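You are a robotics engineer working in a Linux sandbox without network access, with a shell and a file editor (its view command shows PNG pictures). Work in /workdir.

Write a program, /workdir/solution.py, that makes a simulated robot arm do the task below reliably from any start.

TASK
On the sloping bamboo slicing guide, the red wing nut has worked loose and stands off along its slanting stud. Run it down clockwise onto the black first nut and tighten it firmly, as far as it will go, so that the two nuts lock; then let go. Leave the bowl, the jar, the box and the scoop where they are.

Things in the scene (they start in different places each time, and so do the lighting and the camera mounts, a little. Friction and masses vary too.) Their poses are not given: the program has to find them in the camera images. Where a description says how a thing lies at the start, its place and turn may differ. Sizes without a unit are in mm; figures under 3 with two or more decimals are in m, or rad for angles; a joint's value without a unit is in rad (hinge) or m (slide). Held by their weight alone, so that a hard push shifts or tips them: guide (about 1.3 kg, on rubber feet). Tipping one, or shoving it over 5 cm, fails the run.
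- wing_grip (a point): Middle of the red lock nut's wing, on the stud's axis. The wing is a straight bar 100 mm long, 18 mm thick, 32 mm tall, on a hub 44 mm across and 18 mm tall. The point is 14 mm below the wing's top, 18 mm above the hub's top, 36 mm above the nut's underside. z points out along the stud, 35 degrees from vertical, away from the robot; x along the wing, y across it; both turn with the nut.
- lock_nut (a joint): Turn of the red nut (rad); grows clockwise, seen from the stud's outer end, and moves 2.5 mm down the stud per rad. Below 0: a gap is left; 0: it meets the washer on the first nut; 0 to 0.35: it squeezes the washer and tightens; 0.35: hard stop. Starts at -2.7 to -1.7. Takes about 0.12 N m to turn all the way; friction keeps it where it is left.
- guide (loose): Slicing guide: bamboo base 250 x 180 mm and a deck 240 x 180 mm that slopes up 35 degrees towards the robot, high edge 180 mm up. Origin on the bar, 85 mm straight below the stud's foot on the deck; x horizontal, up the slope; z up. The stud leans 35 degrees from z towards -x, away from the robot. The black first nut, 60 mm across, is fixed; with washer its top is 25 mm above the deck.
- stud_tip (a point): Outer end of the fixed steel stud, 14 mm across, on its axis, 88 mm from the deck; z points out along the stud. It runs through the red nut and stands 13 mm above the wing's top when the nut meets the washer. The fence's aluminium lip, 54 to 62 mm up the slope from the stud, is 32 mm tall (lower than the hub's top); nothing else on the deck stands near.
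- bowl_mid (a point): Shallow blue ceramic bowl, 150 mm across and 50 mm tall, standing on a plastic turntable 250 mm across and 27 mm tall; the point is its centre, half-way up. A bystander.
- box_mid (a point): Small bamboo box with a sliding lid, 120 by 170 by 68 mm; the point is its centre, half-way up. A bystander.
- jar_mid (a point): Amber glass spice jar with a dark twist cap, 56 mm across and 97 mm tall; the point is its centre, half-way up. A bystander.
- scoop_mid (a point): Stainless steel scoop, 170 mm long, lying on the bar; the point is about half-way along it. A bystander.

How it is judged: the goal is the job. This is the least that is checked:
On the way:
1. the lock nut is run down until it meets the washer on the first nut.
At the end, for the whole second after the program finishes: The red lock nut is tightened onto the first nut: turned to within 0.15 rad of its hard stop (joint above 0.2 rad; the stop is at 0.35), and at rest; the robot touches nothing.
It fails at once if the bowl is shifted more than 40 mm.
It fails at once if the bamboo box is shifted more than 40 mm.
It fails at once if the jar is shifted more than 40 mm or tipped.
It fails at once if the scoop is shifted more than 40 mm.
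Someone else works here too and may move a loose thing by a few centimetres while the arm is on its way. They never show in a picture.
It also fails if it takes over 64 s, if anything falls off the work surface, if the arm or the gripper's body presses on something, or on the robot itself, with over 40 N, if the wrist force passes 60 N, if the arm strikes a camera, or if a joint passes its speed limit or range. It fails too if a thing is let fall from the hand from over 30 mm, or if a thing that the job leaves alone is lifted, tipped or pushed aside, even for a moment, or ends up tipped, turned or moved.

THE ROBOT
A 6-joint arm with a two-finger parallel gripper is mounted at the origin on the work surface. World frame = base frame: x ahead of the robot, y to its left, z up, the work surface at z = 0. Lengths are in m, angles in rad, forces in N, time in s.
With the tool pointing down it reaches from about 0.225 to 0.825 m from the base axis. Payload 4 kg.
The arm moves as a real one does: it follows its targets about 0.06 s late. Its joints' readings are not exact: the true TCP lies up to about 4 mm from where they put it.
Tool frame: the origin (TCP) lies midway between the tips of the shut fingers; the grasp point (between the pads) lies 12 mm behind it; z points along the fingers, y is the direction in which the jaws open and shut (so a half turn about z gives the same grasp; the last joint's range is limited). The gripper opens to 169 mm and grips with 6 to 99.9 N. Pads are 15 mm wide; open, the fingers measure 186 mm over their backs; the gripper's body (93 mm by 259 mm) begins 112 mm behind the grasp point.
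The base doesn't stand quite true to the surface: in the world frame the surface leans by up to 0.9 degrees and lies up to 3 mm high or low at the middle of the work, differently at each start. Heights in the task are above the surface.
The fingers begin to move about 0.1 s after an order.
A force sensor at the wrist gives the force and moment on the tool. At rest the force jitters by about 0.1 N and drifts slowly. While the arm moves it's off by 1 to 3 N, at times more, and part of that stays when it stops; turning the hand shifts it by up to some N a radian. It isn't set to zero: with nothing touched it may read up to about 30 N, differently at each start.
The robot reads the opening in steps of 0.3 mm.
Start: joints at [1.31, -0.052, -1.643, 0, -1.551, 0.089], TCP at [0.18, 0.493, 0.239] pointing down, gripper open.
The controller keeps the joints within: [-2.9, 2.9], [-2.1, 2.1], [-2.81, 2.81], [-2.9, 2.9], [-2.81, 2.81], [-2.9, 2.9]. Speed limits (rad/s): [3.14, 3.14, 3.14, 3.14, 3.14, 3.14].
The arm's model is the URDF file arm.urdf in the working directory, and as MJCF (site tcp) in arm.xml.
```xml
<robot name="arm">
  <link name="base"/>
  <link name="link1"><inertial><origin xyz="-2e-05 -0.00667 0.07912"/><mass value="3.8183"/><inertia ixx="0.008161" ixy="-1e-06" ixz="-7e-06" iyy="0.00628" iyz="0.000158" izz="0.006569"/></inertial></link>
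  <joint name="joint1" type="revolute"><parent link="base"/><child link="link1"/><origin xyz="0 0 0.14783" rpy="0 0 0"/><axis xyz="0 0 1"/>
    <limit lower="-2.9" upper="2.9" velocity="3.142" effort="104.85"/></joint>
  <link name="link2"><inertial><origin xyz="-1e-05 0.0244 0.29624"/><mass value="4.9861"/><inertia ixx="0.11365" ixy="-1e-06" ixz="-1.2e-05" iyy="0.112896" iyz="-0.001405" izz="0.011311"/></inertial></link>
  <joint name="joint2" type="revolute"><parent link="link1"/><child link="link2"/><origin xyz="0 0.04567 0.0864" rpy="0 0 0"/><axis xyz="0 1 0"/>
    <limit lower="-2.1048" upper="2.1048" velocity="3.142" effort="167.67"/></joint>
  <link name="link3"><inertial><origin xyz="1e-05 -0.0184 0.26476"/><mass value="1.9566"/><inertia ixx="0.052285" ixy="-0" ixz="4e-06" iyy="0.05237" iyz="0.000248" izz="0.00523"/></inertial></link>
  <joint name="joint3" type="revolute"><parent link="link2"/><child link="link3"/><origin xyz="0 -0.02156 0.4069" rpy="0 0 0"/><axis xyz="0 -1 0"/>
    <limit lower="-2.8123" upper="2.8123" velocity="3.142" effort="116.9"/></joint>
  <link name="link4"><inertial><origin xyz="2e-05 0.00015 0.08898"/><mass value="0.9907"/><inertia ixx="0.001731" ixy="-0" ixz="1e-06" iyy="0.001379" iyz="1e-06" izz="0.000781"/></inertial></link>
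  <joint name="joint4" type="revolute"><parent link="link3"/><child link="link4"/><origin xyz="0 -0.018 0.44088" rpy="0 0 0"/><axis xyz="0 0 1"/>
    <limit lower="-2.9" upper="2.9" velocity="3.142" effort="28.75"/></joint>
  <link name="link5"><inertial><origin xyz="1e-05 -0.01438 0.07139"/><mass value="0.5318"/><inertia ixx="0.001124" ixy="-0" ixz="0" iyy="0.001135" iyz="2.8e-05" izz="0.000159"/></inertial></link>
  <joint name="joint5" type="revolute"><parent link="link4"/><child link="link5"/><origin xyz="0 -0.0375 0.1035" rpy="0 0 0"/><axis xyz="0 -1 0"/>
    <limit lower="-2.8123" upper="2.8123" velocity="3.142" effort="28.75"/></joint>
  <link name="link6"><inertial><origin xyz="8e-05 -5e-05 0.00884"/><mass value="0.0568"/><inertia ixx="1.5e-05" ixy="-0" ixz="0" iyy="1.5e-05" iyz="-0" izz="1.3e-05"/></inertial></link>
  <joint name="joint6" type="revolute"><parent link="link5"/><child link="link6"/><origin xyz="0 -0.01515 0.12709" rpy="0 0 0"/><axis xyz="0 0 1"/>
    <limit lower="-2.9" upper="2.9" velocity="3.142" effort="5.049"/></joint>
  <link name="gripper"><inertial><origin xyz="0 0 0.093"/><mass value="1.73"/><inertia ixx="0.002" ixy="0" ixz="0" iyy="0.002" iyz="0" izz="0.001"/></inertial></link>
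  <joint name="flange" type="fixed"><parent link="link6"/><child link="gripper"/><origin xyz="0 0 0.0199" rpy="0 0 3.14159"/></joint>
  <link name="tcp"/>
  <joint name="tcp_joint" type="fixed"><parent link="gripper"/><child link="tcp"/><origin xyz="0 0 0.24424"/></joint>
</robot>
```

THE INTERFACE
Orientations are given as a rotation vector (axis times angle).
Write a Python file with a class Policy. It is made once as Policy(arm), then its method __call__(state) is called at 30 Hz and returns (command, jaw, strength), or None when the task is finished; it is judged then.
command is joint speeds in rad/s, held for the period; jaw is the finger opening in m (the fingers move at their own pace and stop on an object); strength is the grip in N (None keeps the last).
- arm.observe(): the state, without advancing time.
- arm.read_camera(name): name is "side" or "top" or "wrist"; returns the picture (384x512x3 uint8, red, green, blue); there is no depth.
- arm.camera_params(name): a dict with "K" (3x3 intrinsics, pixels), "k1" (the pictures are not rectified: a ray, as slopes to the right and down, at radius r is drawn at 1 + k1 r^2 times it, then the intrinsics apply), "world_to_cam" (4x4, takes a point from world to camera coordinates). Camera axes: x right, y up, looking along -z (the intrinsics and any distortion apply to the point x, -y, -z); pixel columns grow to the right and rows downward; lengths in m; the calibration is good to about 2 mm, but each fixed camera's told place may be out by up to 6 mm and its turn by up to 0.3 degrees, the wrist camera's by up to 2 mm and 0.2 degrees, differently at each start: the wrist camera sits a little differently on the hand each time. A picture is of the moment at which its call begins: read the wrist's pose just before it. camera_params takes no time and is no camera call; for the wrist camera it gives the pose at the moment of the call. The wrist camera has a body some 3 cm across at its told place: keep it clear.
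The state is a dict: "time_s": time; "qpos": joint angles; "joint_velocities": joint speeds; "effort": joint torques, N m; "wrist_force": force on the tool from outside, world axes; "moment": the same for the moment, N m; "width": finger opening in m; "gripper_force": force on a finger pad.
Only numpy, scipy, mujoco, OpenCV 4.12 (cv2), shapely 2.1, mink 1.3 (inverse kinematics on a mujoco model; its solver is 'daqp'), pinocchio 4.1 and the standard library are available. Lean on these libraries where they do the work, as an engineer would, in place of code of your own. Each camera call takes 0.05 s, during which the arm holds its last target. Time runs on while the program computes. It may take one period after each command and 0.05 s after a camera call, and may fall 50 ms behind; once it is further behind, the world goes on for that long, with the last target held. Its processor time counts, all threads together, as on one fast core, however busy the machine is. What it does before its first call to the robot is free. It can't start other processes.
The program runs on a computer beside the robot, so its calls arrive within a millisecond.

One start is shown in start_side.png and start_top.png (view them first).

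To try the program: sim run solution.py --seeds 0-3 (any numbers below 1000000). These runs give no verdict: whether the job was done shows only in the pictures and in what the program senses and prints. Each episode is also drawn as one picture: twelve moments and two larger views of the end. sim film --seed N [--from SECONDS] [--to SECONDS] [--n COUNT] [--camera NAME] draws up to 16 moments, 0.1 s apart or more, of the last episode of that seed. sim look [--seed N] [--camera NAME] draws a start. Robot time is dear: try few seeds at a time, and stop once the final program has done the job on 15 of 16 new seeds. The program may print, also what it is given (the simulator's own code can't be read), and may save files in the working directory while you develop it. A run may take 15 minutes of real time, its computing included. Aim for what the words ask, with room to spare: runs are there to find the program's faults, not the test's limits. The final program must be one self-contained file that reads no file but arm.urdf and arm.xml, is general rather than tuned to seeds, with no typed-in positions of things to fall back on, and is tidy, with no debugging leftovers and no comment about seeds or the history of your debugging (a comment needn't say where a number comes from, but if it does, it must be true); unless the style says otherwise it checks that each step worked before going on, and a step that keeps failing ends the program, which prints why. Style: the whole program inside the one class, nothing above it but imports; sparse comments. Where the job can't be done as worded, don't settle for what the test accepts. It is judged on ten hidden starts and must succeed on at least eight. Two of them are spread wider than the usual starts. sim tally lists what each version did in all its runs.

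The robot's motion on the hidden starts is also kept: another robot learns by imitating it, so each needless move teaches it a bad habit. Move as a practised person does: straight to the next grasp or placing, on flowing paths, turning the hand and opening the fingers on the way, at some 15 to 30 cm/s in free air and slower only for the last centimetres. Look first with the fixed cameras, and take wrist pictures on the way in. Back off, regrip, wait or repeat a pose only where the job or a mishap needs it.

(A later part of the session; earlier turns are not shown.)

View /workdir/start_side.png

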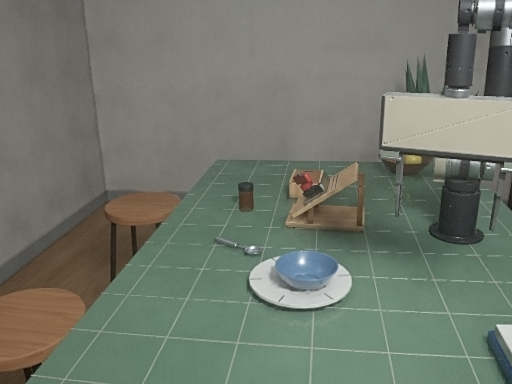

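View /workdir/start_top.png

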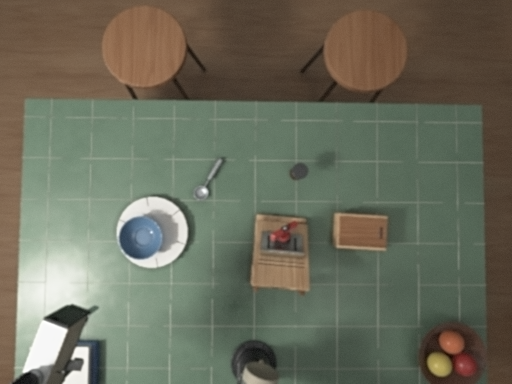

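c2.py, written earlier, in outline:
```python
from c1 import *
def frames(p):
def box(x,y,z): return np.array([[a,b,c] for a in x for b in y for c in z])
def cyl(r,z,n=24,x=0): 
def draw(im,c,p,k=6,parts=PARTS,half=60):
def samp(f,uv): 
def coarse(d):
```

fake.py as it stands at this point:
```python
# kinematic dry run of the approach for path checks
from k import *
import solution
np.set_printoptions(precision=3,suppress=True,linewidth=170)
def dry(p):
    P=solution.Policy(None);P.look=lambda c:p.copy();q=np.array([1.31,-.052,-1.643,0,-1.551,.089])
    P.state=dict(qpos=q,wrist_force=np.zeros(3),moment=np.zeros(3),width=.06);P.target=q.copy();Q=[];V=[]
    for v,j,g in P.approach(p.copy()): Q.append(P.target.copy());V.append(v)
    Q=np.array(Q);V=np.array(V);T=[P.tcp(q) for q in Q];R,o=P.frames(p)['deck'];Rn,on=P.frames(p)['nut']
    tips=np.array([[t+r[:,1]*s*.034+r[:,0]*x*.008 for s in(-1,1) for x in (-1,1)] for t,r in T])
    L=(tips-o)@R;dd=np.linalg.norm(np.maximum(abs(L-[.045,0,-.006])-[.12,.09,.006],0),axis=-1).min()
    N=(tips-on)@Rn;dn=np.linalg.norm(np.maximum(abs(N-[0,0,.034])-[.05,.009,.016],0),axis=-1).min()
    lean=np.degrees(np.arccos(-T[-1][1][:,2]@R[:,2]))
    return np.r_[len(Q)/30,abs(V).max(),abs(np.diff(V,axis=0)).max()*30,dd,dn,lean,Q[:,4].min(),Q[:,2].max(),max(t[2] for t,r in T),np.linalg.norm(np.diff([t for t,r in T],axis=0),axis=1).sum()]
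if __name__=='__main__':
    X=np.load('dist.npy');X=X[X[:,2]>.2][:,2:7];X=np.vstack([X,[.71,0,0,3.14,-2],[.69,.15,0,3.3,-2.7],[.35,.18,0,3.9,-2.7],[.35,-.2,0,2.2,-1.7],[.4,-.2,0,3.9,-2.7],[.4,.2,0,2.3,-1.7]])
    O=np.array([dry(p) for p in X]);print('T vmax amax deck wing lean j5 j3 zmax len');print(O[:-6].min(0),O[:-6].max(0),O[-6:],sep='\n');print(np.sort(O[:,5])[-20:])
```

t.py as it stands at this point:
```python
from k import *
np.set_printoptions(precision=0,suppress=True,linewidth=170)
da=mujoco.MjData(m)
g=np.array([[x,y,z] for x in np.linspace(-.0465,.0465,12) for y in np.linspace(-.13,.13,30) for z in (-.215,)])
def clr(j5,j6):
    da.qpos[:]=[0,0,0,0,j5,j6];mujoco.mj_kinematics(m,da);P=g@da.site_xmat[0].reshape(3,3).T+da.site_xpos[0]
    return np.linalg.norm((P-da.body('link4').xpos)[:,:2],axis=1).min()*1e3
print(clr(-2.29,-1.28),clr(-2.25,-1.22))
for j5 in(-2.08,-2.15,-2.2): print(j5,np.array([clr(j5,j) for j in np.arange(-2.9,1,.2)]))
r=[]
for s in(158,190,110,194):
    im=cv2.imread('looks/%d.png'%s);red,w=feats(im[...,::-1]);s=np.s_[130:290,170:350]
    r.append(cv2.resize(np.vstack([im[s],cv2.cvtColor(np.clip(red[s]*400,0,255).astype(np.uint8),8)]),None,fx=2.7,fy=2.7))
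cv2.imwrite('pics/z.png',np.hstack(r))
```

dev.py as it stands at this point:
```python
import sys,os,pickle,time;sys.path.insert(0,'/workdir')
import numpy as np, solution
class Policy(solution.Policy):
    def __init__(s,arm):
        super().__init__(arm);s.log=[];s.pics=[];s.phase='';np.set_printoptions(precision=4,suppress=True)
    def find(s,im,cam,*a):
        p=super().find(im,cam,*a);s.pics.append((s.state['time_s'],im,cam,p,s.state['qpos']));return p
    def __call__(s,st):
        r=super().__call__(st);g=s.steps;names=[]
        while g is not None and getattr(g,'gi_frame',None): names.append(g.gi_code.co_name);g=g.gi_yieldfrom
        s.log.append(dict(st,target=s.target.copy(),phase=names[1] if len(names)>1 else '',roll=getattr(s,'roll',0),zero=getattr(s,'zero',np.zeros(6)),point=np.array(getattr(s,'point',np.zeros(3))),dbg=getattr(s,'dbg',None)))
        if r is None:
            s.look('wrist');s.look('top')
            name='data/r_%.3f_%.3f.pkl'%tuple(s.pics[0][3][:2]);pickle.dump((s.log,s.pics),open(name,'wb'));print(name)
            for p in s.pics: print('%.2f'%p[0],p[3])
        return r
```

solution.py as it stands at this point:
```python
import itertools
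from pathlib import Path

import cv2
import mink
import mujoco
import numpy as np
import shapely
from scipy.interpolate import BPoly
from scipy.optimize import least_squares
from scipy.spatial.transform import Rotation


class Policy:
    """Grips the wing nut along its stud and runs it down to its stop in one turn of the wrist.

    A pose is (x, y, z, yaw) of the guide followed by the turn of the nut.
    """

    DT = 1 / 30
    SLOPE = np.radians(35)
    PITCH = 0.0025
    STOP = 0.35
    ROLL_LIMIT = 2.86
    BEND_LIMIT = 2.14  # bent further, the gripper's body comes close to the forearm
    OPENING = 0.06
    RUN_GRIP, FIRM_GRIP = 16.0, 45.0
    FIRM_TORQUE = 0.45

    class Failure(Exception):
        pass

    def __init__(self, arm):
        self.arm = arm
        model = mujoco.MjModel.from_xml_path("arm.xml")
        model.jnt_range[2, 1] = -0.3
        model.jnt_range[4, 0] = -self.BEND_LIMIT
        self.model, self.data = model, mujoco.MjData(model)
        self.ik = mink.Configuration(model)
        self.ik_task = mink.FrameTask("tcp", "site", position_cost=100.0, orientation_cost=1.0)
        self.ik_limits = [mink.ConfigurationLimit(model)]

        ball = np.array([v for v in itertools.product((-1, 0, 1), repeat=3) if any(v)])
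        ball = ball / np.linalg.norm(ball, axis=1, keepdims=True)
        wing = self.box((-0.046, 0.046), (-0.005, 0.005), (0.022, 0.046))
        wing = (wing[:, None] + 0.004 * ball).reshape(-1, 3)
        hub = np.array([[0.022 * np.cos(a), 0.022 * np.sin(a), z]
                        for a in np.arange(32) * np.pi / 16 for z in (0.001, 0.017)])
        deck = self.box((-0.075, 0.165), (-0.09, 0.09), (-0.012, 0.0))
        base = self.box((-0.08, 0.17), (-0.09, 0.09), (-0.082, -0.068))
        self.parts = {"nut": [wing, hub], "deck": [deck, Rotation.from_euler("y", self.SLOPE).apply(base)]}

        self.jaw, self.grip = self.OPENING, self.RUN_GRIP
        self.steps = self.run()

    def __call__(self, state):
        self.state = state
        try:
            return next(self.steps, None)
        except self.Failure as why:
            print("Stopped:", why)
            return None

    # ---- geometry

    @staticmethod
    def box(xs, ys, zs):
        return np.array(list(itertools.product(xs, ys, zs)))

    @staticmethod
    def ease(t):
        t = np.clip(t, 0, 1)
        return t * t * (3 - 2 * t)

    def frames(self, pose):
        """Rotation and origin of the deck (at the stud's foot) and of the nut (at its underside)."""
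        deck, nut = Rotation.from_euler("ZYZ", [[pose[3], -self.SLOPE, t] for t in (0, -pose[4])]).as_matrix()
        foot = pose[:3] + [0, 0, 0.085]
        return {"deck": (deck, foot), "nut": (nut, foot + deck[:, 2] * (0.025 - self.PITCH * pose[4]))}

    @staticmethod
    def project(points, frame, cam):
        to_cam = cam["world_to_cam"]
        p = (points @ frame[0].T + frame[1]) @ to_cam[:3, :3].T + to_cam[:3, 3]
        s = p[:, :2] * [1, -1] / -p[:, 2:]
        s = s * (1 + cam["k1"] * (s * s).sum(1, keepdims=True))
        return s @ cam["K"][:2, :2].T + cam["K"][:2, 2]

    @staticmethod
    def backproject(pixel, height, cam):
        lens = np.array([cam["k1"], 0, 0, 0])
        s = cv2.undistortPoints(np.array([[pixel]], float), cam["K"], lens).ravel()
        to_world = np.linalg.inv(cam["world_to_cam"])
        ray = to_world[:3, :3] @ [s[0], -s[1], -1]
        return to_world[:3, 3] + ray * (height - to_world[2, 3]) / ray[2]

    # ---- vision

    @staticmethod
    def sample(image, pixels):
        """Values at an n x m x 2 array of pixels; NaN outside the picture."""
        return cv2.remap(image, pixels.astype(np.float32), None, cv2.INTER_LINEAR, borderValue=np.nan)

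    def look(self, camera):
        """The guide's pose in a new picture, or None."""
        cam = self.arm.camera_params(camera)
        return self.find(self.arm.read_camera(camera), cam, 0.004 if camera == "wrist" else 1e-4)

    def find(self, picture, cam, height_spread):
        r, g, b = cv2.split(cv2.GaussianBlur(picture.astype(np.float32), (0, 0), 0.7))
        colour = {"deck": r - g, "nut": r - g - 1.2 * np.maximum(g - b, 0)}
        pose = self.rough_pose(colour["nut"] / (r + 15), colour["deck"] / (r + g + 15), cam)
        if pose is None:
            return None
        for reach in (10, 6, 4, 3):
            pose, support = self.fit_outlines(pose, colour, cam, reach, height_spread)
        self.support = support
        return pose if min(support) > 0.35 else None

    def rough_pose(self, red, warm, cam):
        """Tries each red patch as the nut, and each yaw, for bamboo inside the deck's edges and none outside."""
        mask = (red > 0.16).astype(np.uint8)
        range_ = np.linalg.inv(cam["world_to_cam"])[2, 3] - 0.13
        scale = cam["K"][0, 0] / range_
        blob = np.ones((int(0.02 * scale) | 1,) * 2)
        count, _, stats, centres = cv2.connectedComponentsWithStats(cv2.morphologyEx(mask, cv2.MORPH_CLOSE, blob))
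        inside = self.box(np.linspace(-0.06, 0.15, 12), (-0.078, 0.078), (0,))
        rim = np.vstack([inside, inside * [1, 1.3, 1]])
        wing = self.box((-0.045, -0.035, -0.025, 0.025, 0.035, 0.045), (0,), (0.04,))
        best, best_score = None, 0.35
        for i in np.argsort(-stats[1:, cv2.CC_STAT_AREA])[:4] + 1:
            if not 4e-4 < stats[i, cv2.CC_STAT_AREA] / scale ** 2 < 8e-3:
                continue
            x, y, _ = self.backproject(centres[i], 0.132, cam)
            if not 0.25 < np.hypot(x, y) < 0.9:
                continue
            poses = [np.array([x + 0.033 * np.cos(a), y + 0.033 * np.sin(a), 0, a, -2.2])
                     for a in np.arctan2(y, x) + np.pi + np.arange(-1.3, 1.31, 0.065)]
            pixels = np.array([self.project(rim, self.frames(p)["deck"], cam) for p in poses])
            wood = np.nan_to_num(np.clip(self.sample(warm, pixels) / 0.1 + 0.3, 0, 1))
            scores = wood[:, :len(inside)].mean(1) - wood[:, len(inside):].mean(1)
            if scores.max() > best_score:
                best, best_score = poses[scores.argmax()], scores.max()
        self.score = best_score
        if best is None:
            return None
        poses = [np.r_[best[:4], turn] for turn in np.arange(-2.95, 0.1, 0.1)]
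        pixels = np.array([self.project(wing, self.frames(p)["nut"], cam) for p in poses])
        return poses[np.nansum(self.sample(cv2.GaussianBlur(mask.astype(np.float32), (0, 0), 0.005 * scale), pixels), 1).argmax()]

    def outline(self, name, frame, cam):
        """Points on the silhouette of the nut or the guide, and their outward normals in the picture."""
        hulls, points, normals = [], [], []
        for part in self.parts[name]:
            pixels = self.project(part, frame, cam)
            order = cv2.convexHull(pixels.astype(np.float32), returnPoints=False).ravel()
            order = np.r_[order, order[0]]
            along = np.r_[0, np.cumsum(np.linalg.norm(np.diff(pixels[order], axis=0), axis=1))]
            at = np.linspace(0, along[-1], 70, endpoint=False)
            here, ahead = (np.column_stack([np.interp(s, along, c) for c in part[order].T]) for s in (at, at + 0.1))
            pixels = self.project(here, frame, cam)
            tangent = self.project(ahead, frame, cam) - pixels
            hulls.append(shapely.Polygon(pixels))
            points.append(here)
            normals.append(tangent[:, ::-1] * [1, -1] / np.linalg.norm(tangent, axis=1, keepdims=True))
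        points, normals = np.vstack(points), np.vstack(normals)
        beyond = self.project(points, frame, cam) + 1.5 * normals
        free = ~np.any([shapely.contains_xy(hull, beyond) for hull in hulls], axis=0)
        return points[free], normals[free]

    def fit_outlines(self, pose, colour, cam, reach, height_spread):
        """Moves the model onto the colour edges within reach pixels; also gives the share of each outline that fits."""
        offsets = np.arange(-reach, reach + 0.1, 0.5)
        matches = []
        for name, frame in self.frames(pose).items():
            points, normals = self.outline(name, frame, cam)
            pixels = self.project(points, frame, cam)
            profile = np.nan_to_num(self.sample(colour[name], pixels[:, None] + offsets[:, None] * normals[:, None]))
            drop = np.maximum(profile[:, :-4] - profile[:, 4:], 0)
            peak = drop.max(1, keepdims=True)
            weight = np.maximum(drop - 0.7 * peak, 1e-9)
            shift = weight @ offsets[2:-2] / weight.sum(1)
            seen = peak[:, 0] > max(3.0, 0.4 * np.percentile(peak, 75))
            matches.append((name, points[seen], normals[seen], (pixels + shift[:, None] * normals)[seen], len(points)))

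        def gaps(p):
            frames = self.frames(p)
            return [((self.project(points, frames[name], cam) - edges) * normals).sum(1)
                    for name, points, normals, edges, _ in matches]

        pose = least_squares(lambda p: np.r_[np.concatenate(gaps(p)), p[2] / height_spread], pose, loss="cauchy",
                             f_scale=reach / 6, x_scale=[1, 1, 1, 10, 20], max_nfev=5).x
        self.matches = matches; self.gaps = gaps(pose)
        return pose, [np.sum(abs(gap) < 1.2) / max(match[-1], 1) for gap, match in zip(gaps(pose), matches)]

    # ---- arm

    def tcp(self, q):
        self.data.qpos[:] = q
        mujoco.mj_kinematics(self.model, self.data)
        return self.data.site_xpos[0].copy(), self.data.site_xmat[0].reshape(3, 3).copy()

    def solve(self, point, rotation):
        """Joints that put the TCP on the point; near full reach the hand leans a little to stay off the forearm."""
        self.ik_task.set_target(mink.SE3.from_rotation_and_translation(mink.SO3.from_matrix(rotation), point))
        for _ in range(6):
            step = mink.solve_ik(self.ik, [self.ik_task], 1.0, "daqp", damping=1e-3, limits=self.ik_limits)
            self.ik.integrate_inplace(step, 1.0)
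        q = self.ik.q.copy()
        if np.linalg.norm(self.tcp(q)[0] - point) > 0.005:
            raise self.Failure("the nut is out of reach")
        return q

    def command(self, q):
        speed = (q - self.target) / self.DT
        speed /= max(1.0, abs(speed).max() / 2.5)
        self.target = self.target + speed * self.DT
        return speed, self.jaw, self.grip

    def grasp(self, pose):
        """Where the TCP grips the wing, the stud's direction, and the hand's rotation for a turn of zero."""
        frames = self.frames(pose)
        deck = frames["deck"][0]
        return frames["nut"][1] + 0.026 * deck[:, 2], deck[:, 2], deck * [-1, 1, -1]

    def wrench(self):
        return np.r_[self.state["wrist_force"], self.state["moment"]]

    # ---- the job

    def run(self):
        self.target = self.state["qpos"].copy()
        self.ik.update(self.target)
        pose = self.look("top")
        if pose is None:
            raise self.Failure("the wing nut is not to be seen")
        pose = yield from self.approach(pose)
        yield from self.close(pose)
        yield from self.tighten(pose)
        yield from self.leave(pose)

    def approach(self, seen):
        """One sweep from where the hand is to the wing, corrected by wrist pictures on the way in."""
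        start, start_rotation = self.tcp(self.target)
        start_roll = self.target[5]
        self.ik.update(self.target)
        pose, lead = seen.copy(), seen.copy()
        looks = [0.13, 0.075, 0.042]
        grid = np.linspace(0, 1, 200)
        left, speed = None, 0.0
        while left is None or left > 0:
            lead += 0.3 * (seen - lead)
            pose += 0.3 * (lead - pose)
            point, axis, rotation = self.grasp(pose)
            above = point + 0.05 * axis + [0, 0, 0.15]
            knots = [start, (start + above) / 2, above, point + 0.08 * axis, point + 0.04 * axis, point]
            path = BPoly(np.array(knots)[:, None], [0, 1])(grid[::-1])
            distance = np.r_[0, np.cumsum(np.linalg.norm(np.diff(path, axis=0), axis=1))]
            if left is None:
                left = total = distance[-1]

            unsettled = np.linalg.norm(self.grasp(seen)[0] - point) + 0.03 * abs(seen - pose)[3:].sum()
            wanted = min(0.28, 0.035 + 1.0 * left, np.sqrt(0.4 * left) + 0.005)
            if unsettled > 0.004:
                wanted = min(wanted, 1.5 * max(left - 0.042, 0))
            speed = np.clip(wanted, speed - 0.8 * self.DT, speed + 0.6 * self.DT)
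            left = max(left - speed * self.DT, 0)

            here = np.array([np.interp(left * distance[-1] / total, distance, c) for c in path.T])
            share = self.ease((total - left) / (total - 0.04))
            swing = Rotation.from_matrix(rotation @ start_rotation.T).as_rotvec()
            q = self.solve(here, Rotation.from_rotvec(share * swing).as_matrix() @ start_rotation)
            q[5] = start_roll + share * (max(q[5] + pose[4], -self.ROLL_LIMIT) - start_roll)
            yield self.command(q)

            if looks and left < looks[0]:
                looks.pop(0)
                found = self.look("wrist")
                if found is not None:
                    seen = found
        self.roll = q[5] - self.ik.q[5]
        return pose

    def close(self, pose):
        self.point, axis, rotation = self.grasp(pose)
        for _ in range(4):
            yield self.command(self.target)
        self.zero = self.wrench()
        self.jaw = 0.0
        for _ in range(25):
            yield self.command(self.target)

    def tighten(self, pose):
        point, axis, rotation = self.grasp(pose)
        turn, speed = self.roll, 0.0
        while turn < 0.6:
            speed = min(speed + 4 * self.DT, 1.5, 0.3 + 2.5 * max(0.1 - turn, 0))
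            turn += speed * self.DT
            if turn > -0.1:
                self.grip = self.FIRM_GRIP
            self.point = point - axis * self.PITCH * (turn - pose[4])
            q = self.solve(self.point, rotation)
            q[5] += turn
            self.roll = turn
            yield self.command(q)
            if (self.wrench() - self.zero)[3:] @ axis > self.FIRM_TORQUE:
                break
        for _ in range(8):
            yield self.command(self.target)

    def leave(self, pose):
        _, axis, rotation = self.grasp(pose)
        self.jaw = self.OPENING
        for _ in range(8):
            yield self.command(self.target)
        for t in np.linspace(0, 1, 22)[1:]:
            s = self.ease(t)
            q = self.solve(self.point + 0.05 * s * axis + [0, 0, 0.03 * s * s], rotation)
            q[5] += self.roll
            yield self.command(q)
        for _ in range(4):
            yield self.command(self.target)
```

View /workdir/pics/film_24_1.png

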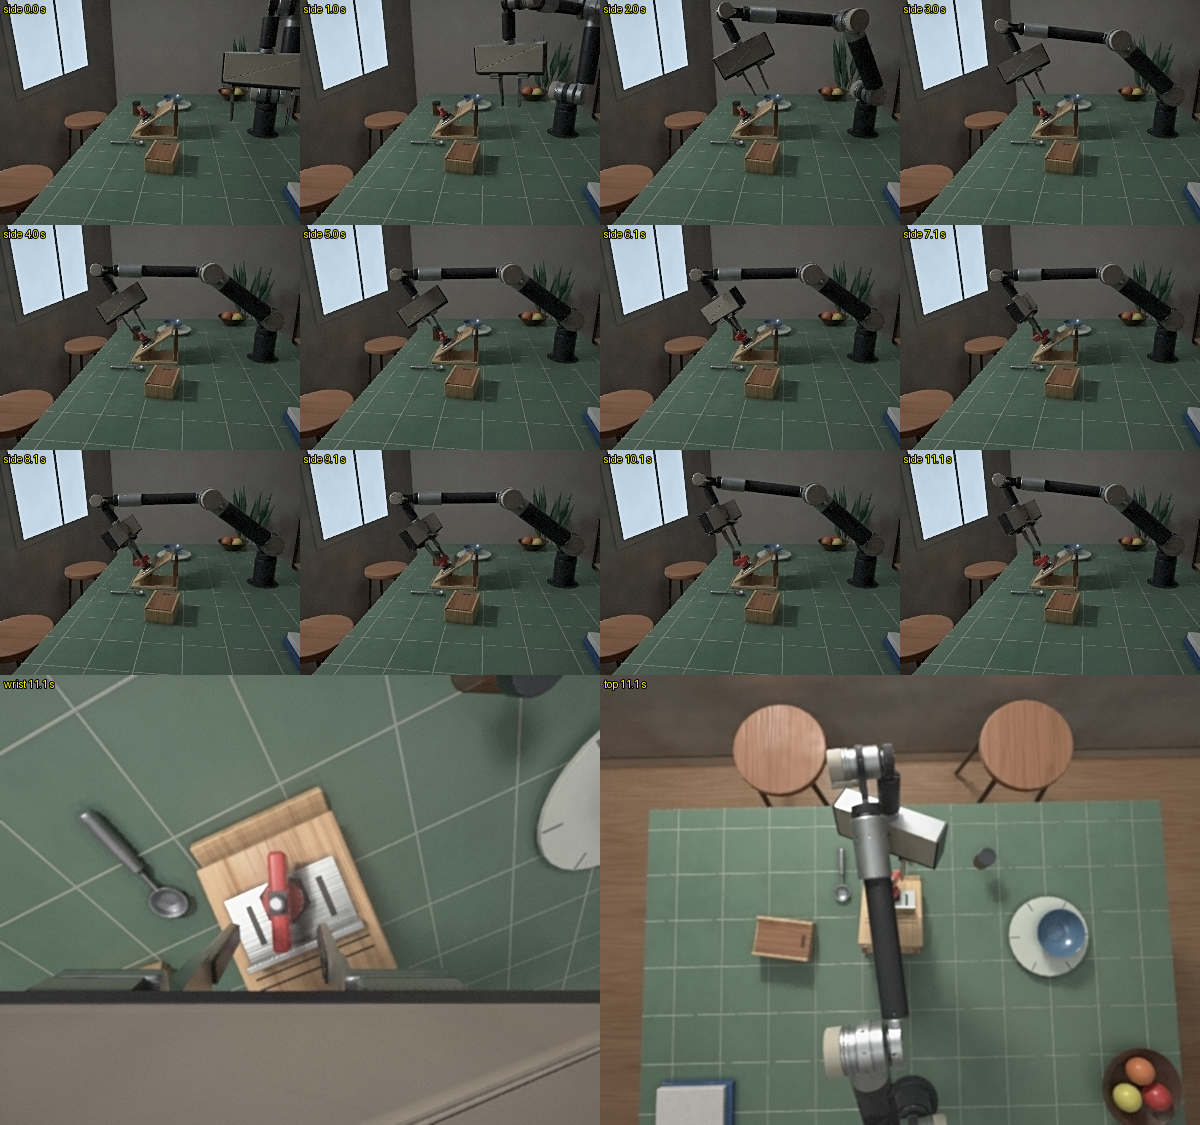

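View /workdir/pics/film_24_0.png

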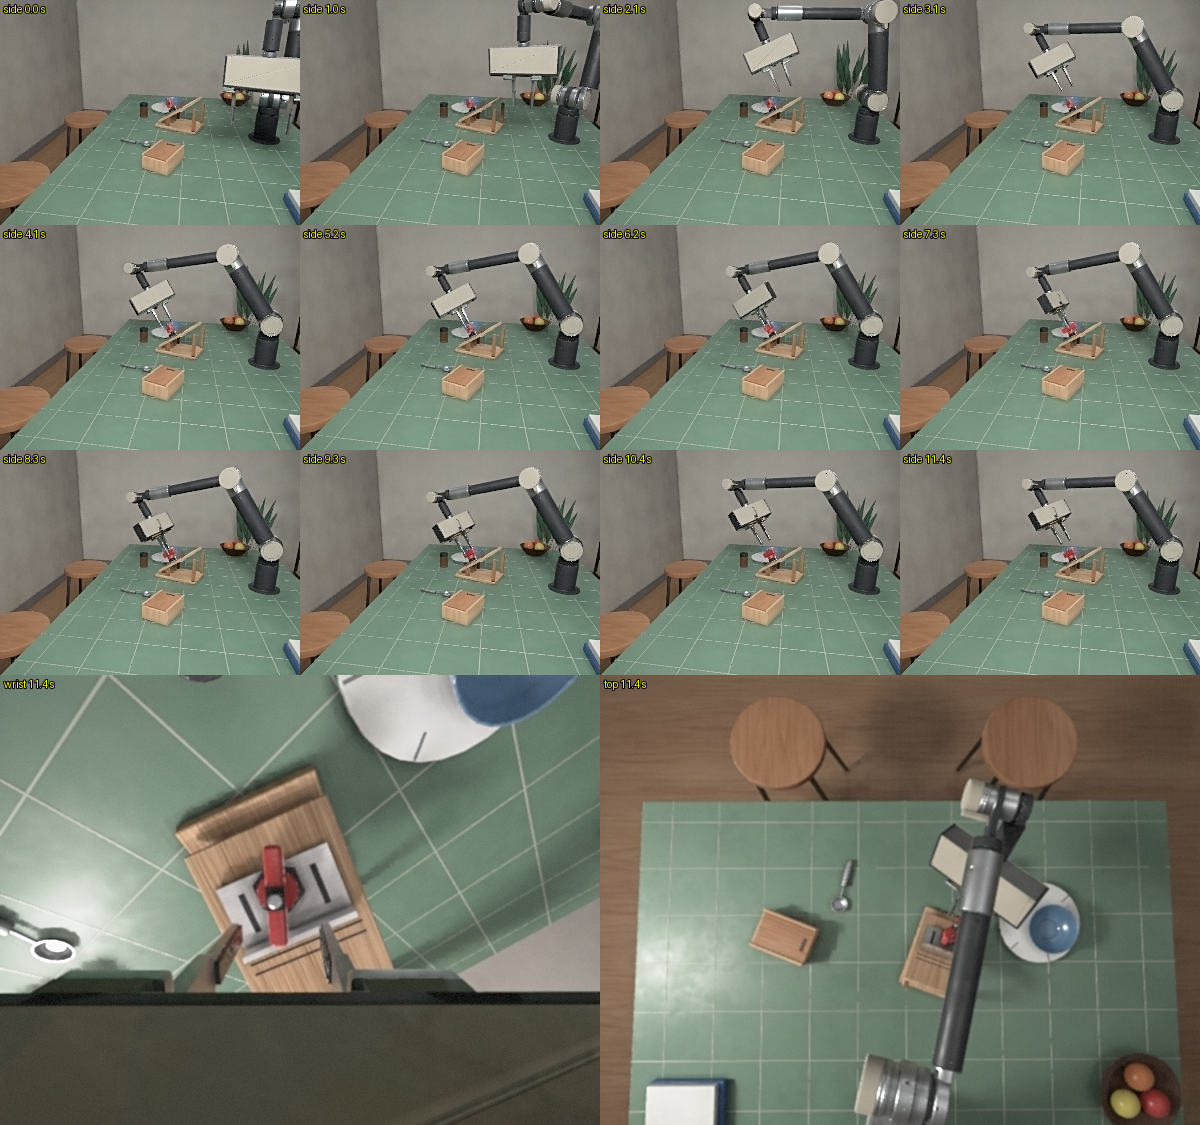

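```bash
cd /workdir; cat > solution.py <<'E'
import itertools

import cv2
import mink
import mujoco
import numpy as np
import shapely
from scipy.interpolate import BPoly
from scipy.optimize import least_squares
from scipy.spatial.transform import Rotation


class Policy:
    """Grips the wing nut along its stud and runs it down to the stop in one turn of the wrist.

    A pose is the guide's x, y, z and yaw, then the nut's turn; at a turn of zero the wing lies along the slope.
    """

    DT = 1 / 30
    LAG = 0.085
    SLOPE = np.radians(35)
    PITCH = 0.0025
    STOP = 0.35
    ROLL_LIMIT = 2.86
    BEND_LIMIT = 2.14  # bent further, the wrist brings the gripper's body close to the forearm
    GATE = 0.04  # this far from the grasp the fingertips are still above the stud
    OPENING = 0.06
    RUN_GRIP, FIRM_GRIP = 18.0, 32.0
    STOP_TORQUE, JAM_TORQUE = 0.3, 0.7

    class Failure(Exception):
        """Ends the program."""

    class Mishap(Exception):
        """Calls for letting go and trying again."""

    def __init__(self, arm):
        self.arm = arm
        self.model = mujoco.MjModel.from_xml_path("arm.xml")
        self.model.jnt_range[2, 1] = -0.25
        self.model.jnt_range[4, 0] = -self.BEND_LIMIT
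        self.data = mujoco.MjData(self.model)
        self.ik = mink.Configuration(self.model)
        self.ik_task = mink.FrameTask("tcp", "site", position_cost=100.0, orientation_cost=1.0)
        self.ik_limits = [mink.ConfigurationLimit(self.model, gain=0.04)]

        ball = np.array([v / np.linalg.norm(v) for v in self.box(*[(-1, 0, 1)] * 3) if v.any()])
        wing = (self.box((-0.046, 0.046), (-0.005, 0.005), (0.022, 0.046))[:, None] + 0.004 * ball).reshape(-1, 3)
        hub = np.array([[0.022 * np.cos(a), 0.022 * np.sin(a), z]
                        for a in np.arange(32) * np.pi / 16 for z in (0.001, 0.017)])
        deck = self.box((-0.075, 0.165), (-0.09, 0.09), (-0.012, 0.0))
        base = self.box((-0.08, 0.17), (-0.09, 0.09), (-0.082, -0.068))
        self.parts = {"nut": [wing, hub], "deck": [deck, Rotation.from_euler("y", self.SLOPE).apply(base)]}

        self.jaw, self.grip = self.OPENING, self.RUN_GRIP
        self.offset = np.zeros(6)
        self.turn = -2.2
        self.state = self.target = self.pose = self.point = self.roll = self.zero = None
        self.steps = self.run()

    def __call__(self, state):
        self.state = state
        try:
            return next(self.steps, None)
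        except self.Failure as why:
            print("Stopped:", why)
            return None

    # Geometry

    @staticmethod
    def box(xs, ys, zs):
        return np.array(list(itertools.product(xs, ys, zs)))

    @staticmethod
    def ease(t):
        t = np.clip(t, 0, 1)
        return t * t * (3 - 2 * t)

    def frames(self, pose):
        """Rotation and origin of the deck (at the stud's foot) and of the nut (at its underside)."""
        deck, nut = Rotation.from_euler("ZYZ", [[pose[3], -self.SLOPE, t] for t in (0, -pose[4])]).as_matrix()
        foot = pose[:3] + [0, 0, 0.085]
        return {"deck": (deck, foot), "nut": (nut, foot + deck[:, 2] * (0.025 - self.PITCH * pose[4]))}

    def grasp(self, pose):
        """The TCP's place on the wing, the stud's direction, and the hand's rotation at a turn of zero."""
        frames = self.frames(pose)
        deck = frames["deck"][0]
        return frames["nut"][1] + 0.026 * deck[:, 2], deck[:, 2], deck * [-1, 1, -1]

    def apart(self, a, b):
        return np.linalg.norm(self.grasp(a)[0] - self.grasp(b)[0]) + 0.02 * abs(a - b)[3:].sum()

    @staticmethod
    def project(points, frame, cam):
        to_cam = cam["world_to_cam"]
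        p = (points @ frame[0].T + frame[1]) @ to_cam[:3, :3].T + to_cam[:3, 3]
        s = p[:, :2] * [1, -1] / -p[:, 2:]
        s = s * (1 + cam["k1"] * (s * s).sum(1, keepdims=True))
        return s @ cam["K"][:2, :2].T + cam["K"][:2, 2]

    @staticmethod
    def backproject(pixel, height, cam):
        s = cv2.undistortPoints(np.array([[pixel]], float), cam["K"], np.array([cam["k1"], 0, 0, 0])).ravel()
        to_world = np.linalg.inv(cam["world_to_cam"])
        ray = to_world[:3, :3] @ [s[0], -s[1], -1]
        return to_world[:3, 3] + ray * (height - to_world[2, 3]) / ray[2]

    # Vision

    @staticmethod
    def sample(image, pixels):
        return cv2.remap(image, pixels.astype(np.float32), None, cv2.INTER_LINEAR, borderMode=cv2.BORDER_REPLICATE)

    def look(self, camera):
        """The pose seen in a new picture, or None. Only the wrist camera is near enough to judge height."""
        cam = self.arm.camera_params(camera)
        return self.find(self.arm.read_camera(camera), cam, 0.004 if camera == "wrist" else 1e-4)

    def find(self, picture, cam, height_spread):
        r, g, b = cv2.split(cv2.GaussianBlur(picture.astype(np.float32), (0, 0), 0.7))
        colour = {"deck": r - g, "nut": r - g - 1.2 * np.maximum(g - b, 0)}
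        pose = self.rough_pose(colour["nut"] / (r + 15), colour["deck"] / (r + g + 15), cam)
        if pose is None:
            return None
        for reach in (10, 6, 4, 3):
            pose, support = self.fit_outlines(pose, colour, cam, reach, height_spread)
        return pose if support > 0.4 and abs(pose[2]) < 0.02 else None

    def rough_pose(self, red, warm, cam):
        """Tries each red patch as the nut, at each yaw, for bamboo inside the deck's sides and none outside."""
        nut_height = 0.132
        scale = cam["K"][0, 0] / (np.linalg.inv(cam["world_to_cam"])[2, 3] - nut_height)
        mask = (red > 0.16).astype(np.uint8)
        joined = cv2.morphologyEx(mask, cv2.MORPH_CLOSE, np.ones((int(0.02 * scale) | 1,) * 2))
        _, _, stats, centres = cv2.connectedComponentsWithStats(joined)
        areas = stats[:, cv2.CC_STAT_AREA] / scale ** 2
        inside = self.box(np.linspace(-0.06, 0.15, 12), (-0.078, 0.078), (0,))
        rim = np.vstack([inside, inside * [1, 1.3, 1]])
        best, best_score = None, 0.35
        for centre in centres[(areas > 4e-4) & (areas < 8e-3)]:
            x, y, _ = self.backproject(centre, nut_height, cam)
            if not 0.25 < np.hypot(x, y) < 0.9:
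                continue
            poses = [np.array([x + 0.033 * np.cos(yaw), y + 0.033 * np.sin(yaw), 0, yaw, self.turn])
                     for yaw in np.arctan2(y, x) + np.pi + np.linspace(-1.4, 1.4, 43)]
            pixels = np.array([self.project(rim, self.frames(p)["deck"], cam) for p in poses])
            bamboo = np.clip(10 * self.sample(warm, pixels) + 0.3, 0, 1)
            scores = bamboo[:, :len(inside)].mean(1) - bamboo[:, len(inside):].mean(1)
            if scores.max() > best_score:
                best, best_score = poses[scores.argmax()], scores.max()
        if best is None:
            return None
        wing = self.box((-0.045, -0.035, -0.025, 0.025, 0.035, 0.045), (0,), (0.04,))
        poses = [np.r_[best[:4], turn] for turn in self.turn + np.linspace(-1.2, 1.2, 25)]
        pixels = np.array([self.project(wing, self.frames(p)["nut"], cam) for p in poses])
        soft = cv2.GaussianBlur(mask.astype(np.float32), (0, 0), 0.005 * scale)
        return poses[self.sample(soft, pixels).sum(1).argmax()]

    def outline(self, name, frame, cam):
        """Model points on the silhouette of the nut or the guide, and their outward normals in the picture."""
        hulls, points, normals = [], [], []
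        for part in self.parts[name]:
            pixels = self.project(part, frame, cam)
            order = cv2.convexHull(pixels.astype(np.float32), returnPoints=False).ravel()
            order = np.r_[order, order[0]]
            along = np.r_[0, np.cumsum(np.linalg.norm(np.diff(pixels[order], axis=0), axis=1))]
            at = np.linspace(0, along[-1], 70, endpoint=False)
            here, ahead = (np.column_stack([np.interp(s, along, c) for c in part[order].T]) for s in (at, at + 0.1))
            tangent = self.project(ahead, frame, cam) - self.project(here, frame, cam)
            hulls.append(shapely.Polygon(pixels[order]))
            points.append(here)
            normals.append(tangent[:, ::-1] * [1, -1] / np.linalg.norm(tangent, axis=1, keepdims=True))
        points, normals = np.vstack(points), np.vstack(normals)
        beyond = self.project(points, frame, cam) + 1.5 * normals
        free = ~np.any([shapely.contains_xy(hull, beyond) for hull in hulls], axis=0)
        return points[free], normals[free]

    def fit_outlines(self, pose, colour, cam, reach, height_spread):
        """Fits the pose to the colour edges within reach (pixels); also gives the share of the worse outline met."""
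        offsets = np.arange(-reach, reach + 0.1, 0.5)
        matches, counts = [], []
        for name, frame in self.frames(pose).items():
            points, normals = self.outline(name, frame, cam)
            pixels = self.project(points, frame, cam)
            profile = self.sample(colour[name], pixels[:, None] + offsets[:, None] * normals[:, None])
            drop = np.maximum(profile[:, :-4] - profile[:, 4:], 0)
            peak = drop.max(1)
            weight = np.maximum(drop - 0.7 * peak[:, None], 1e-9)
            edges = pixels + normals * (weight @ offsets[2:-2] / weight.sum(1))[:, None]
            clear = peak > max(3.0, 0.4 * np.percentile(peak, 75))
            matches.append((name, points[clear], normals[clear], edges[clear]))
            counts.append(len(points))

        def gaps(p):
            frames = self.frames(p)
            return [((self.project(points, frames[name], cam) - edges) * normals).sum(1)
                    for name, points, normals, edges in matches]

        pose = least_squares(lambda p: np.r_[np.concatenate(gaps(p)), p[2] / height_spread], pose,
                             loss="cauchy", f_scale=reach / 6, x_scale=[1, 1, 1, 10, 20], max_nfev=5).x
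        return pose, min(np.sum(abs(gap) < 1.2) / count for gap, count in zip(gaps(pose), counts))

    # Arm

    def tcp(self, q):
        self.data.qpos[:] = q
        mujoco.mj_kinematics(self.model, self.data)
        return self.data.site_xpos[0].copy(), self.data.site_xmat[0].reshape(3, 3).copy()

    def solve(self, point, rotation):
        """Joints that put the TCP on the point; near full reach the hand leans a little to keep off the forearm."""
        self.ik_task.set_target(mink.SE3.from_rotation_and_translation(mink.SO3.from_matrix(rotation), point))
        for _ in range(6):
            step = mink.solve_ik(self.ik, [self.ik_task], 1.0, "daqp", damping=1e-3, limits=self.ik_limits)
            self.ik.integrate_inplace(step, 1.0)
        if np.linalg.norm(self.tcp(self.ik.q)[0] - point) > 0.01:
            raise self.Failure("the nut is out of reach")
        return self.ik.q.copy()

    def command(self, q):
        speed = (q + self.offset - self.target) / self.DT
        speed /= max(1.0, abs(speed).max() / 2.5)
        self.target = self.target + speed * self.DT
        return speed, self.jaw, self.grip

    def hold(self, point):
        """The command for the hand on the stud's line at this point, at the present roll."""
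        q = self.solve(point, self.grasp(self.pose)[2])
        q[5] += self.roll
        return self.command(q)

    def track_offset(self):
        """Learns, in free air, the standing difference between the joints' targets and their readings."""
        error = self.target - self.state["qpos"] - self.LAG * self.state["joint_velocities"]
        self.offset += 0.04 * (np.clip(error, -0.008, 0.008) - self.offset)

    def wrench(self):
        return np.r_[self.state["wrist_force"], self.state["moment"]]

    def comply(self):
        """Gives way to side forces and keeps a light push down the stud, so the guide is not dragged or lifted."""
        axis = self.grasp(self.pose)[1]
        force = (self.wrench() - self.zero)[:3]
        if np.linalg.norm(force) > 25:
            raise self.Mishap("the hand is pressing on the guide")
        push = force @ axis
        side = force - push * axis
        side *= max(0.0, 1 - 1.0 / max(np.linalg.norm(side), 1e-6))
        self.point = self.point + self.DT * (8e-4 * side + 2.5e-4 * (push - 2.0) * axis)

    # The job

    def run(self):
        self.target = self.state["qpos"].copy()
        self.ik.update(self.target)
        seen = next((p for p in (self.look("top") for _ in range(3)) if p is not None), None)
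        if seen is None:
            raise self.Failure("the top camera does not show the wing nut")
        for _ in range(3):
            try:
                yield from self.approach(seen)
                yield from self.close()
                yield from self.tighten()
            except self.Mishap as why:
                print("Mishap:", why)
                yield from self.leave()
                seen = np.r_[self.pose[:4], self.turn]
            else:
                yield from self.leave()
                print(f"Tightened to the stop, at a turn of {self.turn:.2f} rad.")
                return
        raise self.Failure("three tries at the nut went wrong")

    def approach(self, seen):
        """One sweep onto the wing. The hand passes the gate once a close wrist picture confirms where it is going."""
        start, start_rotation = self.tcp(self.ik.q)
        start_roll = self.target[5] - self.offset[5]
        self.pose, lead = seen.copy(), seen.copy()
        arc = min(1.0, np.linalg.norm(self.grasp(seen)[0] - start) / 0.3)
        left = total = self.path(start, arc)[1][-1]
        speed, looks, confirmed = 0.0, 0, False
        while left > 0:
            lead += 0.3 * (seen - lead)
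            self.pose += 0.3 * (lead - self.pose)
            wanted = min(0.28, 0.045 + left, 0.005 + np.sqrt(0.4 * left))
            if not confirmed:
                wanted = min(wanted, 6 * max(left - self.GATE, 0))
            speed = np.clip(wanted, speed - 0.8 * self.DT, speed + 0.6 * self.DT)
            left = max(left - speed * self.DT, 0)

            path, distance = self.path(start, arc)
            self.point = np.array([np.interp(left * distance[-1] / total, distance, c) for c in path.T])
            share = self.ease((total - left) / max(total - self.GATE, 0.01))
            swing = Rotation.from_matrix(self.grasp(self.pose)[2] @ start_rotation.T).as_rotvec()
            q = self.solve(self.point, Rotation.from_rotvec(share * swing).as_matrix() @ start_rotation)
            # If the last joint runs out of range, the closing jaws turn the wing the rest of the way square.
            q[5] = start_roll + share * (max(q[5] + self.pose[4], -self.ROLL_LIMIT) - start_roll)
            self.roll = q[5] - self.ik.q[5]
            self.track_offset()
            yield self.command(q)

            if confirmed:
                if np.linalg.norm((self.wrench() - self.zero)[:3]) > 10:
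                    raise self.Mishap("a finger touched something on the way in")
            elif left < (0.06 if looks else 0.11) and self.apart(self.pose, seen) < 0.003:
                looks += 1
                if looks > 10:
                    raise self.Failure("the wrist camera does not give a steady view of the nut")
                self.zero = self.wrench()
                found = self.look("wrist")
                if found is not None:
                    confirmed = looks > 1 and self.apart(found, seen) < 0.006
                    seen, self.turn = found, found[4]

    def path(self, start, arc):
        """Points from the grasp back to the start, leaving along the stud and arching over the deck; their distances."""
        point, axis, _ = self.grasp(self.pose)
        above = point + 0.05 * axis + [0, 0, 0.15 * arc * arc]
        run_in = 0.02 * (1 + arc) * axis
        knots = np.array([point, point + run_in, point + 2 * run_in, above, (above + start) / 2, start])
        path = BPoly(knots[:, None], [0, 1])(np.linspace(0, 1, 200))
        return path, np.r_[0, np.cumsum(np.linalg.norm(np.diff(path, axis=0), axis=1))]

    def close(self):
        found = self.look("wrist")
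        if found is not None and self.apart(found, self.pose) > 0.008:
            raise self.Mishap("the guide has moved")
        self.jaw, self.grip = 0.0, self.RUN_GRIP
        readings = []
        for _ in range(3):
            yield self.hold(self.point)
            readings.append(self.wrench())
        self.zero = np.mean(readings, axis=0)
        held = 0
        for _ in range(40):
            yield self.hold(self.point)
            if self.state["gripper_force"] > 1:
                self.comply()
            held = held + 1 if self.state["gripper_force"] > 0.7 * self.RUN_GRIP else 0
            if held == 2:
                break
        if not (held and 0.013 < self.state["width"] < 0.034):
            raise self.Mishap("the fingers did not close on the wing")

    def tighten(self):
        """Turns, following the thread down, until the torque climbs at the hard stop."""
        axis = self.grasp(self.pose)[1]
        speed = 0.0
        while True:
            torque = (self.wrench() - self.zero)[3:] @ axis
            self.turn = self.roll - (self.target - self.offset - self.state["qpos"])[5]
            if torque > self.STOP_TORQUE and self.turn > self.STOP - 0.08:
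                break
            if torque > self.JAM_TORQUE:
                raise self.Mishap("the nut jams short of its stop")
            if self.state["width"] < 0.012 or self.turn > self.STOP + 0.4:
                raise self.Mishap("the wing has slipped from the fingers")
            if self.turn > 0:
                self.grip = self.FIRM_GRIP
            speed = min(speed + 5 * self.DT, 1.5, 0.2 + 3.5 * max(self.STOP - 0.03 - self.roll, 0))
            self.roll += speed * self.DT
            self.point = self.point - axis * self.PITCH * speed * self.DT
            self.comply()
            yield self.hold(self.point)
        for _ in range(4):
            yield self.hold(self.point)
        if (self.wrench() - self.zero)[3:] @ axis < self.STOP_TORQUE or self.state["width"] > 0.024:
            raise self.Mishap("the nut is not firm against its stop")

    def leave(self):
        axis = self.grasp(self.pose)[1]
        self.jaw = self.OPENING
        for _ in range(30):
            if self.state["width"] > 0.036:
                break
            yield self.hold(self.point)
        else:
            raise self.Failure("the fingers do not open")
        for s in self.ease(np.arange(1, 21) / 18):
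            yield self.hold(self.point + 0.05 * s * axis + [0, 0, 0.02 * s * s])
E
python - <<'E'
s=open('/workdir/fake.py').read()
s=s.replace("width=.06);P.target=q.copy();","width=.06);P.target=q.copy();P.ik.update(q);P.track_offset=lambda:0;").replace("np.arccos(-T[-1][1][:,2]@R[:,2])","np.arccos(min(1,-T[-1][1][:,2]@R[:,2]))")
open('/workdir/fake.py','w').write(s)
E
python fake.py
cat > vt2.py <<'E'
from c2 import *
from solution import Policy
import solution
np.set_printoptions(precision=4,suppress=True,linewidth=170)
P=Policy(None);fo=P.fit_outlines
def f(*a):
    r=fo(*a);P.sup=r[1];return r
P.fit_outlines=f
O=[]
for s in range(100,220):
    im=cv2.imread('looks/%d.png'%s)[...,::-1].copy();t=time.time();p=P.find(im,D[2]['top_p'],1e-4)
    if p is None: print(s,None,P.sup)
    else: O.append(np.r_[p,P.sup,time.time()-t])
O=np.array(O);print(O.min(0),O.max(0),np.sort(O[:,5])[:8])
E
python vt2.py
```

```text
T vmax amax deck wing lean j5 j3 zmax len
[ 3.2    0.88   1.775  0.053  0.02   0.    -2.14  -1.572  0.272  0.553]
[ 4.467  2.156  6.34   0.058  0.025  5.668 -1.976 -0.403  0.273  0.906]
[[ 4.233  1.1    2.624  0.05   0.024 10.199 -2.14  -0.261  0.272  0.846]
 [ 3.867  1.636  3.724  0.054  0.025  9.911 -2.14  -0.271  0.273  0.742]
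 [ 2.833  2.5   30.537  0.058  0.025  0.    -2.017 -1.397  0.273  0.446]
 [ 4.233  1.026  1.559  0.055  0.023  0.    -2.018 -1.437  0.272  0.845]
 [ 4.033  1.661  2.941  0.058  0.017  0.    -1.935 -1.641  0.273  0.785]
 [ 3.1    1.059  3.699  0.055  0.023  0.    -1.855 -1.577  0.272  0.52 ]]
[ 0.     0.     0.     0.     0.     0.416  0.666  1.094  1.103  1.13   1.696  1.779  2.625  3.384  3.424  3.734  5.386  5.668  9.911 10.199]
[ 0.4059 -0.2297 -0.      2.4646 -2.7183  0.4762  0.0271] [ 0.668   0.1665  0.      3.9175 -1.7268  0.9604  0.037 ] [0.4762 0.5169 0.5789 0.5895 0.6    0.6095 0.6129 0.6471]
```

```bash
cd /workdir; python - <<'E'
s=open('solution.py').read()
s=s.replace("wanted = min(0.28, 0.045","wanted = min(cruise, 0.045").replace("        speed, looks, confirmed =","        cruise = np.clip(0.45 * total, 0.1, 0.28)\n        speed, looks, confirmed =").replace("support > 0.4 ","support > 0.35 ")
open('solution.py','w').write(s)
E
cat > dev.py <<'E'
import sys,os,pickle,time;sys.path.insert(0,'/workdir')
import numpy as np, solution, cv2
class Policy(solution.Policy):
    def __init__(s,arm):
        super().__init__(arm);s.log=[];s.pics=[];np.set_printoptions(precision=4,suppress=True)
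    def fit_outlines(s,*a):
        r=super().fit_outlines(*a);s.sup=r[1];return r
    def find(s,im,cam,*a):
        s.sup=0;p=super().find(im,cam,*a);s.pics.append((s.state['time_s'],im,cam,p,s.sup));return p
    def __call__(s,st):
        if not s.log: s.side=[s.arm.read_camera('side')]
        r=super().__call__(st);g=s.steps;names=[]
        while g is not None and getattr(g,'gi_frame',None): names.append(g.gi_code.co_name);g=g.gi_yieldfrom
        s.log.append(dict(st,target=s.target-s.offset,offset=s.offset.copy(),phase=names[1] if len(names)>1 else '',roll=s.roll or 0,zero=s.zero,dbg=None))
        if r is None:
            s.look('wrist');s.side.append(s.arm.read_camera('side'));s.pics.append((0,None,None,None,0))
            name='data/r_%.3f_%.3f.pkl'%tuple(s.pics[0][3][:2]);pickle.dump((s.log,s.pics),open(name,'wb'));print(name)
            for p in s.pics[:-1]: print('%.2f'%p[0],p[3],'%.2f'%p[4])
            c=s.arm.camera_params('side');F=s.frames(s.pose)['deck']
            V=s.project(s.parts['deck'][1],F,c);m=np.zeros((384,512),np.uint8);cv2.fillConvexPoly(m,cv2.convexHull(V.astype(np.int32)),1)
            a,b=[(lambda f:((f[...,0]-f[...,1])/(f[...,0]+f[...,1]+15)))(cv2.GaussianBlur(i.astype(np.float32),(0,0),1)) for i in s.side]
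            try: sh=cv2.findTransformECC(a,b,np.eye(2,3,dtype=np.float32),cv2.MOTION_TRANSLATION,(3,50,1e-6),cv2.dilate(m,np.ones((7,7))),1)[1][:,2]*3
            except Exception: sh=None
            T=[l for l in s.log if l['phase']=='tighten'];ax=F[0][:,2]
            if T: print('side shift mm',sh,'peak torque %.2f'%max((l['moment']-l['zero'][3:])@ax for l in T),'min j5 %.2f j6 %.2f'%tuple(np.min([l['qpos'][4:] for l in s.log],0)),'width %.4f'%T[0]['width'])
        return r
E
rm data/r_*; sim run dev.py --seeds 0,110,194,196 || echo fail
```

```text
seed 0: ran (9.82 s, 0.1 s of it while the program computed)
  peaks (forces smoothed over 0.04 s; joint_speed as a share of its limit): {'wrist_N': 7.43, 'joint_speed': 0.48}
  printed:
    Tightened to the stop, at a turn of 0.38 rad.
    data/r_0.504_-0.118.pkl
    0.00 [ 0.5043 -0.1176  0.      2.7795 -2.3487] 0.93
    3.00 [ 0.4991 -0.1209  0.0001  2.7905 -2.3235] 0.63
    3.42 [ 0.499  -0.1206 -0.0006  2.7926 -2.3264] 0.81
    4.33 [ 0.4995 -0.1207 -0.0007  2.7902 -2.2914] 0.65
    8.32 [ 0.4969 -0.1172 -0.0014  2.7916  0.3653] 0.68
    side shift mm [-0.0197 -0.1154] peak torque 0.53 min j5 -2.12 j6 -2.18 width 0.0179
seed 110: ran (10.0 s)
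  peaks (forces smoothed over 0.04 s; joint_speed as a share of its limit): {'wrist_N': 6.0, 'joint_speed': 0.48}
  printed:
    Tightened to the stop, at a turn of 0.41 rad.
    data/r_0.648_-0.053.pkl
    0.00 [ 0.6478 -0.0527  0.      2.8518 -2.1231] 0.91
    3.10 None 0.27
    3.55 [ 0.657  -0.0533 -0.0026  2.8426 -2.1034] 0.72
    3.83 [ 0.6568 -0.0531 -0.0029  2.8442 -2.0853] 0.85
    4.62 [ 0.6567 -0.0533 -0.0032  2.8429 -2.0813] 0.60
    8.60 [ 0.6529 -0.0485 -0.005   2.8428  0.3708] 0.55
    side shift mm [ 1.2594 -0.0213] peak torque 0.47 min j5 -2.14 j6 -1.86 width 0.0184
seed 194: ran (9.67 s, 0.35 s of it while the program computed)
  peaks (forces smoothed over 0.04 s; joint_speed as a share of its limit): {'wrist_N': 6.77, 'joint_speed': 0.48}
  printed:
    Tightened to the stop, at a turn of 0.39 rad.
    data/r_0.628_0.125.pkl
    0.00 [ 0.6284  0.1253  0.      3.2072 -2.198 ] 0.95
    2.60 [ 0.6284  0.1288  0.0012  3.1884 -2.163 ] 0.61
    3.05 [ 0.6278  0.1293  0.0004  3.1892 -2.1731] 0.79
    3.97 [ 0.628   0.1291  0.0005  3.1888 -2.1621] 0.75
    7.92 [ 0.6267  0.1324 -0.0033  3.1905  0.365 ] 0.57
    side shift mm [ 1.303  -0.1383] peak torque 0.50 min j5 -2.14 j6 -1.97 width 0.0182
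seed 196: ran (8.68 s)
  peaks (forces smoothed over 0.04 s; joint_speed as a share of its limit): {'wrist_N': 4.34, 'joint_speed': 0.67}
  printed:
    Tightened to the stop, at a turn of 0.27 rad.
    data/r_0.478_0.046.pkl
    0.00 [ 0.4779  0.0462  0.      3.8933 -2.7241] 0.87
    2.30 [ 0.4746  0.0506 -0.0025  3.8797 -2.7028] 0.73
    2.72 [ 0.4742  0.0499 -0.0037  3.8801 -2.6907] 0.71
    3.63 [ 0.475   0.0504 -0.0036  3.8787 -2.6954] 0.59
    7.28 [ 0.4741  0.0491 -0.0008  3.8852  0.1494] 0.67
    side shift mm [0.0517 0.0494] peak torque 0.62 min j5 -2.02 j6 -2.86 width 0.0201
seed 0 drawn, picture: /workdir/pics/film_28_0.png
seed 110 drawn, picture: /workdir/pics/film_28_110.png
seed 194 drawn, picture: /workdir/pics/film_28_194.png
seed 196 drawn, picture: /workdir/pics/film_28_196.png
4 run
```

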